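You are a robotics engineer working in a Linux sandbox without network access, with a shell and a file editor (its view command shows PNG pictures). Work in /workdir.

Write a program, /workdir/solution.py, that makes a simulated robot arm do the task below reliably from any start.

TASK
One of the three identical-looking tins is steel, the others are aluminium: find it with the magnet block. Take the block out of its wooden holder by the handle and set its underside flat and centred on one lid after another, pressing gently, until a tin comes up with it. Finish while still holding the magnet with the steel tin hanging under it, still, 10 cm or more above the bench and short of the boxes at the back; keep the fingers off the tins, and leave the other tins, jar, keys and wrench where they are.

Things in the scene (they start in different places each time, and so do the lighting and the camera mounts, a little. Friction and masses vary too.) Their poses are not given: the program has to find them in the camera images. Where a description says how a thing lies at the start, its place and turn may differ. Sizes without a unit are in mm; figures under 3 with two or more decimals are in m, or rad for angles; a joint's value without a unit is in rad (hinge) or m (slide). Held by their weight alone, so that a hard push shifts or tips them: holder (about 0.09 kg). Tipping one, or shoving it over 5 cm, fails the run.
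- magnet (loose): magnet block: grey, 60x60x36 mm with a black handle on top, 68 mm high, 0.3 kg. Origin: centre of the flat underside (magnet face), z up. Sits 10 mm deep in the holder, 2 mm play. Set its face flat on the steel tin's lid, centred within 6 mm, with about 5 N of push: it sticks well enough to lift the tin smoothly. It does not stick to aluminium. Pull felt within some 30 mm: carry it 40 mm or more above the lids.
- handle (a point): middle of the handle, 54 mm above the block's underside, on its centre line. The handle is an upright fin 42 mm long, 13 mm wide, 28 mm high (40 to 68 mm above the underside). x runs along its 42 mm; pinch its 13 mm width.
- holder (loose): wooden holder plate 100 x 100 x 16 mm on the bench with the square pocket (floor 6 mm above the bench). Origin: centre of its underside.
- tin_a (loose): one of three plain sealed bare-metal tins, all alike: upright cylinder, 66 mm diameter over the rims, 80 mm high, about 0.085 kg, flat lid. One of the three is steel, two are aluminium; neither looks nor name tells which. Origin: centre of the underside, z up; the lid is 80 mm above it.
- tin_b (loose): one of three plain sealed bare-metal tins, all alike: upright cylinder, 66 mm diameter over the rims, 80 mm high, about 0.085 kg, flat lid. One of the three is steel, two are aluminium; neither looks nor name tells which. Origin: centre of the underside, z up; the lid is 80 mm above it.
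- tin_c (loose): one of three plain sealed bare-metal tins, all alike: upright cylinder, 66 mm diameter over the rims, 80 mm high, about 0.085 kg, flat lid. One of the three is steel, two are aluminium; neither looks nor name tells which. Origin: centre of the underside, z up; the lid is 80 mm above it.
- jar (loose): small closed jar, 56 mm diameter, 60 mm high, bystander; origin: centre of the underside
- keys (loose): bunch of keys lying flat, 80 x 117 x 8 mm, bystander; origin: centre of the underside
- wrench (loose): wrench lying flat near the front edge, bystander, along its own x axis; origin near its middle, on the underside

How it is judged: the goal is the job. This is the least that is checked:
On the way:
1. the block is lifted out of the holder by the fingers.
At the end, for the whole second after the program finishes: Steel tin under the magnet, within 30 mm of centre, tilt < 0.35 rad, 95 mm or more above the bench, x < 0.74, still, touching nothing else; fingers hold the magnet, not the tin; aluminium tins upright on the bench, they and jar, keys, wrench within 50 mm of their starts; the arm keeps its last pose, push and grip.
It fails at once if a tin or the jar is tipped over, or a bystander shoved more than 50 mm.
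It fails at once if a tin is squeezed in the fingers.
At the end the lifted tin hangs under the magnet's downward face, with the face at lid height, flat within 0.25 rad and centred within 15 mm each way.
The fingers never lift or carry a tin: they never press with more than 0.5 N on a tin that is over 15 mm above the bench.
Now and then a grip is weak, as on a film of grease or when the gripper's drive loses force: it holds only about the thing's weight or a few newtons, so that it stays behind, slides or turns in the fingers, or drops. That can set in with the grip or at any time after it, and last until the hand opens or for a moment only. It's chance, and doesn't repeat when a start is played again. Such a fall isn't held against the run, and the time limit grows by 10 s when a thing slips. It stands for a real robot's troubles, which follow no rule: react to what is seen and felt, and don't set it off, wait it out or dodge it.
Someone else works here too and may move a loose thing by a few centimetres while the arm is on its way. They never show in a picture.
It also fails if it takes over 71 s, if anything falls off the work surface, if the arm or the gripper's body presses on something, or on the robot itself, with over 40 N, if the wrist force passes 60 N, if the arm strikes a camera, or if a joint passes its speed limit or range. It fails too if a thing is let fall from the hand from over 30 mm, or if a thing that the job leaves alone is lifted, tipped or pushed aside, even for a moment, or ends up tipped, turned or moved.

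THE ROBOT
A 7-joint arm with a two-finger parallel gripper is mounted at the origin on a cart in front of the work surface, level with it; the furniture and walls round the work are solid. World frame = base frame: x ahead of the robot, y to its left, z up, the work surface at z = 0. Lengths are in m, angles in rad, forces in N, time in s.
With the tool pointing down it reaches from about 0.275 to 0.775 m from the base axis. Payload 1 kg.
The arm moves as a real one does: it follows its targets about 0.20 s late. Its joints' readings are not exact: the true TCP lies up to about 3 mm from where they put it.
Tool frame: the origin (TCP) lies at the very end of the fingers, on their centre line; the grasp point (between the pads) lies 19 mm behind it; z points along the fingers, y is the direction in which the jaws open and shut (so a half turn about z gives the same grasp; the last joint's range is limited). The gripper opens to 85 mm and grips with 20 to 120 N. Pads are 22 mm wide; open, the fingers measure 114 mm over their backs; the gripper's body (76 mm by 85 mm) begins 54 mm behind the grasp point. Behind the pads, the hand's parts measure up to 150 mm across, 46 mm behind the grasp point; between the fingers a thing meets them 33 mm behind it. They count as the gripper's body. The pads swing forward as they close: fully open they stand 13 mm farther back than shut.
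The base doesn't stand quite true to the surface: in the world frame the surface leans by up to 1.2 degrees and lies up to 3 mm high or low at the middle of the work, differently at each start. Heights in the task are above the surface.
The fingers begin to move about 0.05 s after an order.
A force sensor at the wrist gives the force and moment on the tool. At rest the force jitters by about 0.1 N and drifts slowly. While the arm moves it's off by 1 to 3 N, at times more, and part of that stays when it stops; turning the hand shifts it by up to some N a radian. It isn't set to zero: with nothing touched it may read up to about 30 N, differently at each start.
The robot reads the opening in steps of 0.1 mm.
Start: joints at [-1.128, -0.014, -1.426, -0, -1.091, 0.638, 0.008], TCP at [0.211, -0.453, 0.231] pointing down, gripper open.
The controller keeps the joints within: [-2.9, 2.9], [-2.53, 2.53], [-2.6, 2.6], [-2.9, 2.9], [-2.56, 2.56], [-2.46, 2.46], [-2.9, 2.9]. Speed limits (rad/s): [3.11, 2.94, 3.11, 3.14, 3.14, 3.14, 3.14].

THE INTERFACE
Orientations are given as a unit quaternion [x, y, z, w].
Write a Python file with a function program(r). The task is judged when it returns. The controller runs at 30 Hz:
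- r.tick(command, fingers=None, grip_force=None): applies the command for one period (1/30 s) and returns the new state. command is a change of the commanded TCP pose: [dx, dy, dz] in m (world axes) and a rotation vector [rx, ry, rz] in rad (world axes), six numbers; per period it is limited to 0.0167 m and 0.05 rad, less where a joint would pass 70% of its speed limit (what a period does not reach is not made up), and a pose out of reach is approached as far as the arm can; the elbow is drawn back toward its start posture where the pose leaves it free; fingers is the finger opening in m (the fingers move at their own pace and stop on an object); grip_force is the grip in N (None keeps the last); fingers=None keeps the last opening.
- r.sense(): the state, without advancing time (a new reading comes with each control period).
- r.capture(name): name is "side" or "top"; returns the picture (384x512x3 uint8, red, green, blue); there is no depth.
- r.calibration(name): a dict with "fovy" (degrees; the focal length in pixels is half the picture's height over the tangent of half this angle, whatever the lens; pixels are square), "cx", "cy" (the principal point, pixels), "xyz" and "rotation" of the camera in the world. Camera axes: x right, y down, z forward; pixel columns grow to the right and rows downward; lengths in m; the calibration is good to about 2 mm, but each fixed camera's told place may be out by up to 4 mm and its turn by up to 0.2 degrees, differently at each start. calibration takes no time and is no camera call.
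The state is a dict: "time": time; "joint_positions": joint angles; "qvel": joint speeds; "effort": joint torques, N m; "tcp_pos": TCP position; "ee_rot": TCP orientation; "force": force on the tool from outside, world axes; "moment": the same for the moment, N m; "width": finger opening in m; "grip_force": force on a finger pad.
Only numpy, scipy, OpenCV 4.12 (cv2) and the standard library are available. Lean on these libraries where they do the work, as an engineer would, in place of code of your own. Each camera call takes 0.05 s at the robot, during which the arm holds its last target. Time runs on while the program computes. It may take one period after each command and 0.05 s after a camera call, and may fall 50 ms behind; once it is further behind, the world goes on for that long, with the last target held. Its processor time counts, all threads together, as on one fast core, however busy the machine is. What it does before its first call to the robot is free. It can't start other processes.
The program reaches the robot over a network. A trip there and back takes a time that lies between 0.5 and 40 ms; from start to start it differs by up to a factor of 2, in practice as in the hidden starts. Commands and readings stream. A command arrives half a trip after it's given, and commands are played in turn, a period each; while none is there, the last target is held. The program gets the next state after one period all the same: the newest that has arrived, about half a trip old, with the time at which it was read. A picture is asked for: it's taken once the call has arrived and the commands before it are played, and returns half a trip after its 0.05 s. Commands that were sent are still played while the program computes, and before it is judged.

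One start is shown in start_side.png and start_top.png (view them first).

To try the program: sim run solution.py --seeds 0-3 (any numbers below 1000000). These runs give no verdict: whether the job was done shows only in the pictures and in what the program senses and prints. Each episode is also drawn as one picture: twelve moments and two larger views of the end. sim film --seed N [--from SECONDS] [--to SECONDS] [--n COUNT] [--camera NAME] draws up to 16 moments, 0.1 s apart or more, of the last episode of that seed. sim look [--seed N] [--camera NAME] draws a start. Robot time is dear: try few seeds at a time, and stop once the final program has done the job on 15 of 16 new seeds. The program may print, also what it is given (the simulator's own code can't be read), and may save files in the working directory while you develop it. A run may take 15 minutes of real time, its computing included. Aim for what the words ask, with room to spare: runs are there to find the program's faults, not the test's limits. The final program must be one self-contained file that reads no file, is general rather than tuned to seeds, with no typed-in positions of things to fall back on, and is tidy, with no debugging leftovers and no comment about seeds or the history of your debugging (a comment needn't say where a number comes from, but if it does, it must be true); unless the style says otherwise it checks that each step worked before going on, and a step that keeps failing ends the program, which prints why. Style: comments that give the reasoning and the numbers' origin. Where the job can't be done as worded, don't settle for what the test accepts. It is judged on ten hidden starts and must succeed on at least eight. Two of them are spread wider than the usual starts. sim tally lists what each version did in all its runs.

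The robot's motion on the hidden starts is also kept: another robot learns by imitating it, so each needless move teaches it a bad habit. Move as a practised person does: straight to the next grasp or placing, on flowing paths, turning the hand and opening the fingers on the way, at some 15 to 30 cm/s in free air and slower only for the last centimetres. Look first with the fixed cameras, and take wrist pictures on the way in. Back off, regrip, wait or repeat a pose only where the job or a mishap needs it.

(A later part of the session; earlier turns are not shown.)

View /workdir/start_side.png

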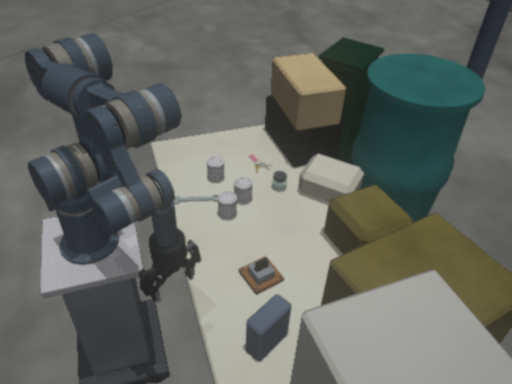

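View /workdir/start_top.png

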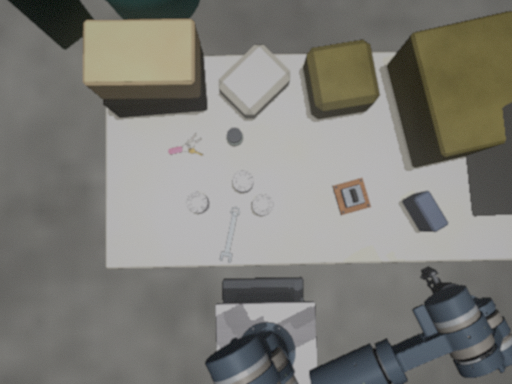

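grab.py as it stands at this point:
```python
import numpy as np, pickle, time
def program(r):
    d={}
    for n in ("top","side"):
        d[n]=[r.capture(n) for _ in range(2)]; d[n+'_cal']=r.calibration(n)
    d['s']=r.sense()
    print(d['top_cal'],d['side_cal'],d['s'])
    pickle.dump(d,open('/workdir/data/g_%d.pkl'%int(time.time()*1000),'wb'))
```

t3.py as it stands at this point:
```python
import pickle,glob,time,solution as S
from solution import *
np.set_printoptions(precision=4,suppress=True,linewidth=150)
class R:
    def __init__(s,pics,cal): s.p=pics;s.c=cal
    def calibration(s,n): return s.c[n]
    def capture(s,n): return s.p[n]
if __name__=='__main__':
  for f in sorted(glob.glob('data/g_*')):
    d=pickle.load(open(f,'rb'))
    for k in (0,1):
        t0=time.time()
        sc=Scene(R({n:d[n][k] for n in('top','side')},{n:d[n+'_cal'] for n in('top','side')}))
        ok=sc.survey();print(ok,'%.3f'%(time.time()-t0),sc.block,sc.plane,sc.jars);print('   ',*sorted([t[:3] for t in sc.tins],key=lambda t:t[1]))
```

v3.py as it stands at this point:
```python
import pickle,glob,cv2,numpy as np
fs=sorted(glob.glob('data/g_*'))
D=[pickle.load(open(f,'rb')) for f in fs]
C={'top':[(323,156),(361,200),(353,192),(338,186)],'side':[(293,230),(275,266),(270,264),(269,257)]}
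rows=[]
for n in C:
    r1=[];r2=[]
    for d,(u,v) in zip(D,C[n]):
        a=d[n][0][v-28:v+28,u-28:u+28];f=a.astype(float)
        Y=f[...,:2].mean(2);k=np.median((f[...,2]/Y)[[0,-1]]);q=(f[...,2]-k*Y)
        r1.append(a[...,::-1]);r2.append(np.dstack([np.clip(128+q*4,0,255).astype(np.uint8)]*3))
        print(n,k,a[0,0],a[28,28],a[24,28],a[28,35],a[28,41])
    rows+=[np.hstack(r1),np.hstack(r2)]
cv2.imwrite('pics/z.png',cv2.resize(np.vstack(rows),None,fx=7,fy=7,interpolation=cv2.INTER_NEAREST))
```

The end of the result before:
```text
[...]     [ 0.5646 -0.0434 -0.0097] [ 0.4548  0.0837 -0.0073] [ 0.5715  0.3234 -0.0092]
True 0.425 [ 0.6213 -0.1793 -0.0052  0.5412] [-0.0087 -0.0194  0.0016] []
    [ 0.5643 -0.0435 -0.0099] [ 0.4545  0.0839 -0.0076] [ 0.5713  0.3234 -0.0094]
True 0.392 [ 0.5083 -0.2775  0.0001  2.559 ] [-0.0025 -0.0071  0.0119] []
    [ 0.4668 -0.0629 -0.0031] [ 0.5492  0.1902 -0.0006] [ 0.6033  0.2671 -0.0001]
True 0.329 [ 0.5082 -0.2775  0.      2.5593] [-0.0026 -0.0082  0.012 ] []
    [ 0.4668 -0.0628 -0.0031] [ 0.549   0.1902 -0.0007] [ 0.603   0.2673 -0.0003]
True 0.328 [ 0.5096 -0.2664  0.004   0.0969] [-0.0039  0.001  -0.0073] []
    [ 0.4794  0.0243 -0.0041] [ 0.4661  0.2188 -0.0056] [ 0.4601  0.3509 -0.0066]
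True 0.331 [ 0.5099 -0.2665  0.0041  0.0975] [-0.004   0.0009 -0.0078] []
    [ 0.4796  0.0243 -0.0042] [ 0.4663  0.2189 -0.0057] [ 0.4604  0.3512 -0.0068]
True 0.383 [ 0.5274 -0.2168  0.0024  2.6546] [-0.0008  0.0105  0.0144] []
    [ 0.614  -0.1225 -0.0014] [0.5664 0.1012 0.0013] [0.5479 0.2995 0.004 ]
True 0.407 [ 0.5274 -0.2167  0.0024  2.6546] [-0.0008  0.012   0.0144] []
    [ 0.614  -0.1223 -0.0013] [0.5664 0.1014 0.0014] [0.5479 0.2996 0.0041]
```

```bash
cd /workdir; sed -i '/print/d' grab.py; sim run grab.py --seeds 4-19 | tail -1; cat > t4.py <<'E'
from t3 import *
import sys
E=[];ims=[]
for f in sorted(glob.glob('data/g_*')):
    d=pickle.load(open(f,'rb'));k=0
    sc=Scene(R({n:d[n][k] for n in('top','side')},{n:d[n+'_cal'] for n in('top','side')}))
    c0={n:Camera(d[n+'_cal']) for n in('top','side')}
    t0=time.time();ok=sc.survey();t=time.time()-t0
    ims.append(d['top'][0][90:290,100:420,::-1])
    if not ok: print(f,'FAIL',len(sc.tins),sc.block);continue
    P=np.array([sc.block[:3]]+[t[:3] for t in sc.tins]).mean(0)
    e=np.r_[[sc.cameras[n].project(P)-c0[n].project(P) for n in c0]].ravel()
    E.append(np.r_[e,sc.plane*1000]);print(E[-1].round(2),len(sc.jars),'%.2f'%t,sc.block.round(2))
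print(np.mean(E,0),np.std(E,0))
cv2.imwrite('pics/z.png',np.vstack([np.hstack(ims[i:i+5]) for i in range(0,20,5)]))
E
OMP_NUM_THREADS=1 python3 t4.py
```

View /workdir/pics/z.png

```text
16 run
[  0.39   1.99   0.48   0.28  -8.45 -19.21   1.74] 0 0.58 [ 0.62 -0.18 -0.    0.54]
[ 1.09 -0.26 -1.2  -0.15 -2.5  -7.05 11.94] 0 0.30 [ 0.51 -0.28  0.    2.56]
[ 0.39  0.1   0.53  0.23 -3.94  0.99 -7.34] 0 0.32 [ 0.51 -0.27  0.    0.1 ]
[ 0.7  -0.16 -0.75 -0.52 -0.78 10.45 14.38] 0 0.35 [ 0.53 -0.22  0.    2.65]
data/g_1799217449511.pkl FAIL 0 None
data/g_1799217450197.pkl FAIL 0 None
data/g_1799217450465.pkl FAIL 0 None
[ 0.79 -0.51 -0.78 -0.18 -1.39  6.    8.65] 0 0.35 [ 0.55 -0.13  0.    2.81]
[ 0.87 -0.07 -0.79 -0.77 -1.22 -9.25  7.65] 0 0.36 [ 0.58 -0.29  0.    2.72]
data/g_1799217473856.pkl FAIL 3 [ 0.6098 -0.2762  0.006   0.3339]
data/g_1799217474277.pkl FAIL 3 None
[ 0.65  1.03  0.76 -0.41 -1.21  5.56  2.69] 0 0.32 [ 0.44 -0.28  0.    2.57]
[ 1.41 -0.06 -1.08  0.11 -5.51 13.25 -6.72] 0 0.30 [ 0.45 -0.28  0.    2.76]
[  1.86   0.6   -0.08  -0.07 -13.51   0.18  -4.78] 0 0.31 [ 0.66 -0.24 -0.01  0.44]
data/g_1799217497102.pkl FAIL 3 None
data/g_1799217499838.pkl FAIL 0 None
data/g_1799217512245.pkl FAIL 3 None
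data/g_1799217514072.pkl FAIL 0 [ 0.4317 -0.2371  0.006   2.9608]
[ 1.13 -0.2  -0.49 -0.6  -4.9  15.52 10.61] 0 0.36 [ 0.4  -0.31 -0.    2.64]
[ 0.36 -0.01 -0.13  0.18 -5.8  12.55 11.84] 0 0.35 [ 0.43 -0.12 -0.    2.62]
[ 0.8765  0.2243 -0.3201 -0.1721 -4.4739  2.6349  4.6061] [ 0.4468  0.6903  0.6481  0.3433  3.6817 10.3528  7.5941]
```

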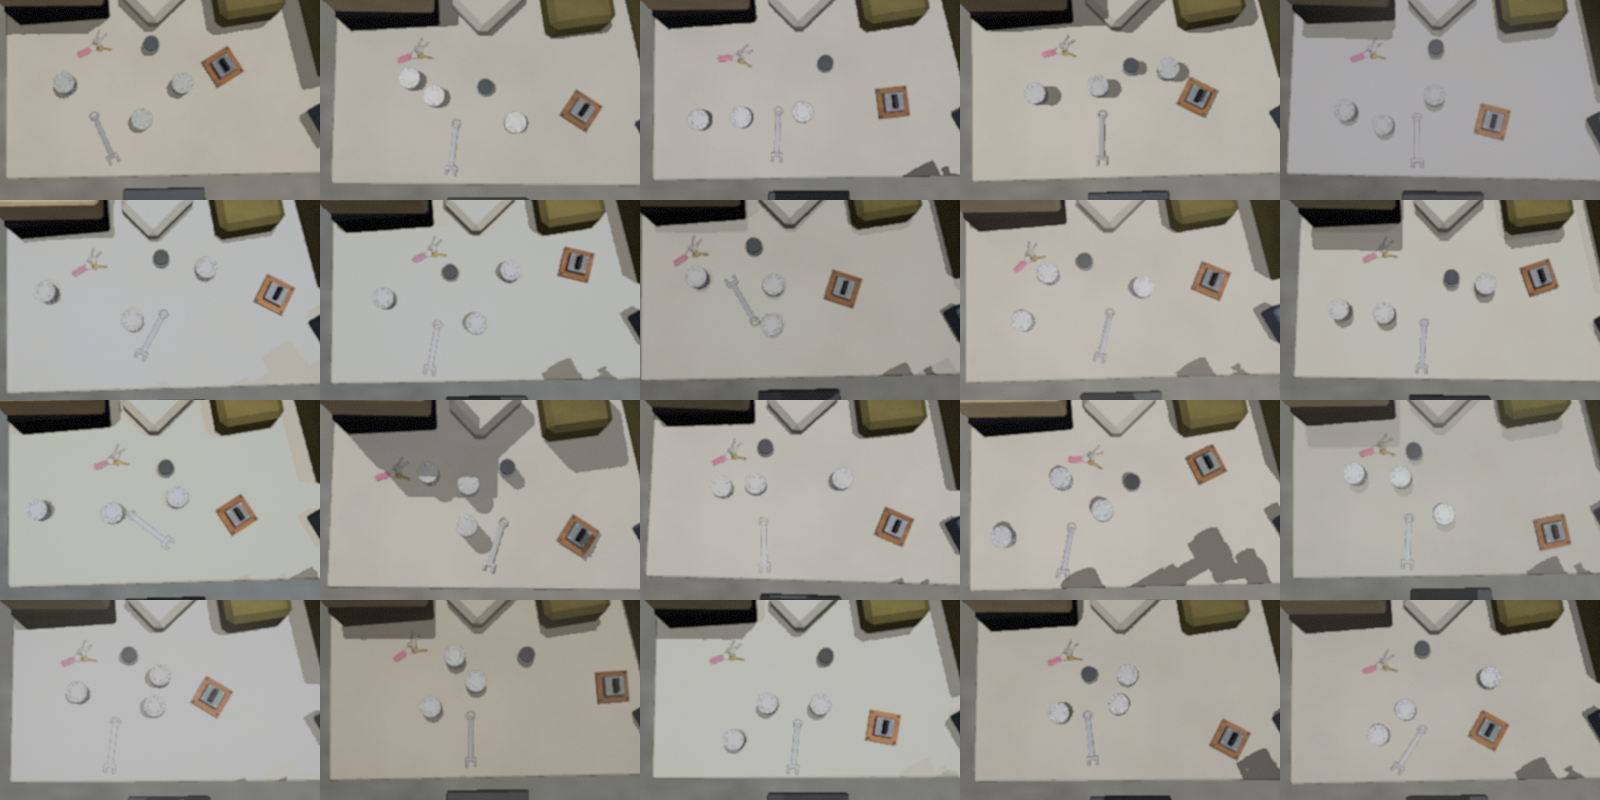

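```bash
cd /workdir; cat > t5.py <<'E'
from t3 import *
A={'top':[],'side':[]}
for i,f in enumerate(sorted(glob.glob('data/g_*'))):
    if i not in (4,5,6,9,10,14,15,16,17,11):continue
    d=pickle.load(open(f,'rb'))
    for n,(x0,x1,y0,y1) in(('top',(110,410,100,280)),('side',(160,340,110,300))):
        p=Picture(Camera(d[n+'_cal']),d[n][0]);h=np.clip(100+p.hue*1000,0,255).astype(np.uint8)
        A[n].append(np.hstack([d[n][0][y0:y1,x0:x1,::-1],np.dstack([h[y0:y1,x0:x1]]*3)]))
cv2.imwrite('pics/z_top.png',cv2.resize(np.vstack([np.hstack(A['top'][i:i+2]) for i in range(0,10,2)]),None,fx=1.6,fy=1.6,interpolation=cv2.INTER_CUBIC))
A['side']+=[A['side'][0]*0]*2
cv2.imwrite('pics/z_side.png',cv2.resize(np.vstack([np.hstack(A['side'][i:i+3]) for i in range(0,12,3)]),None,fx=1.8,fy=1.8,interpolation=cv2.INTER_CUBIC))
E
python3 t5.py
```

View /workdir/pics/z_top.png

View /workdir/pics/z_side.png

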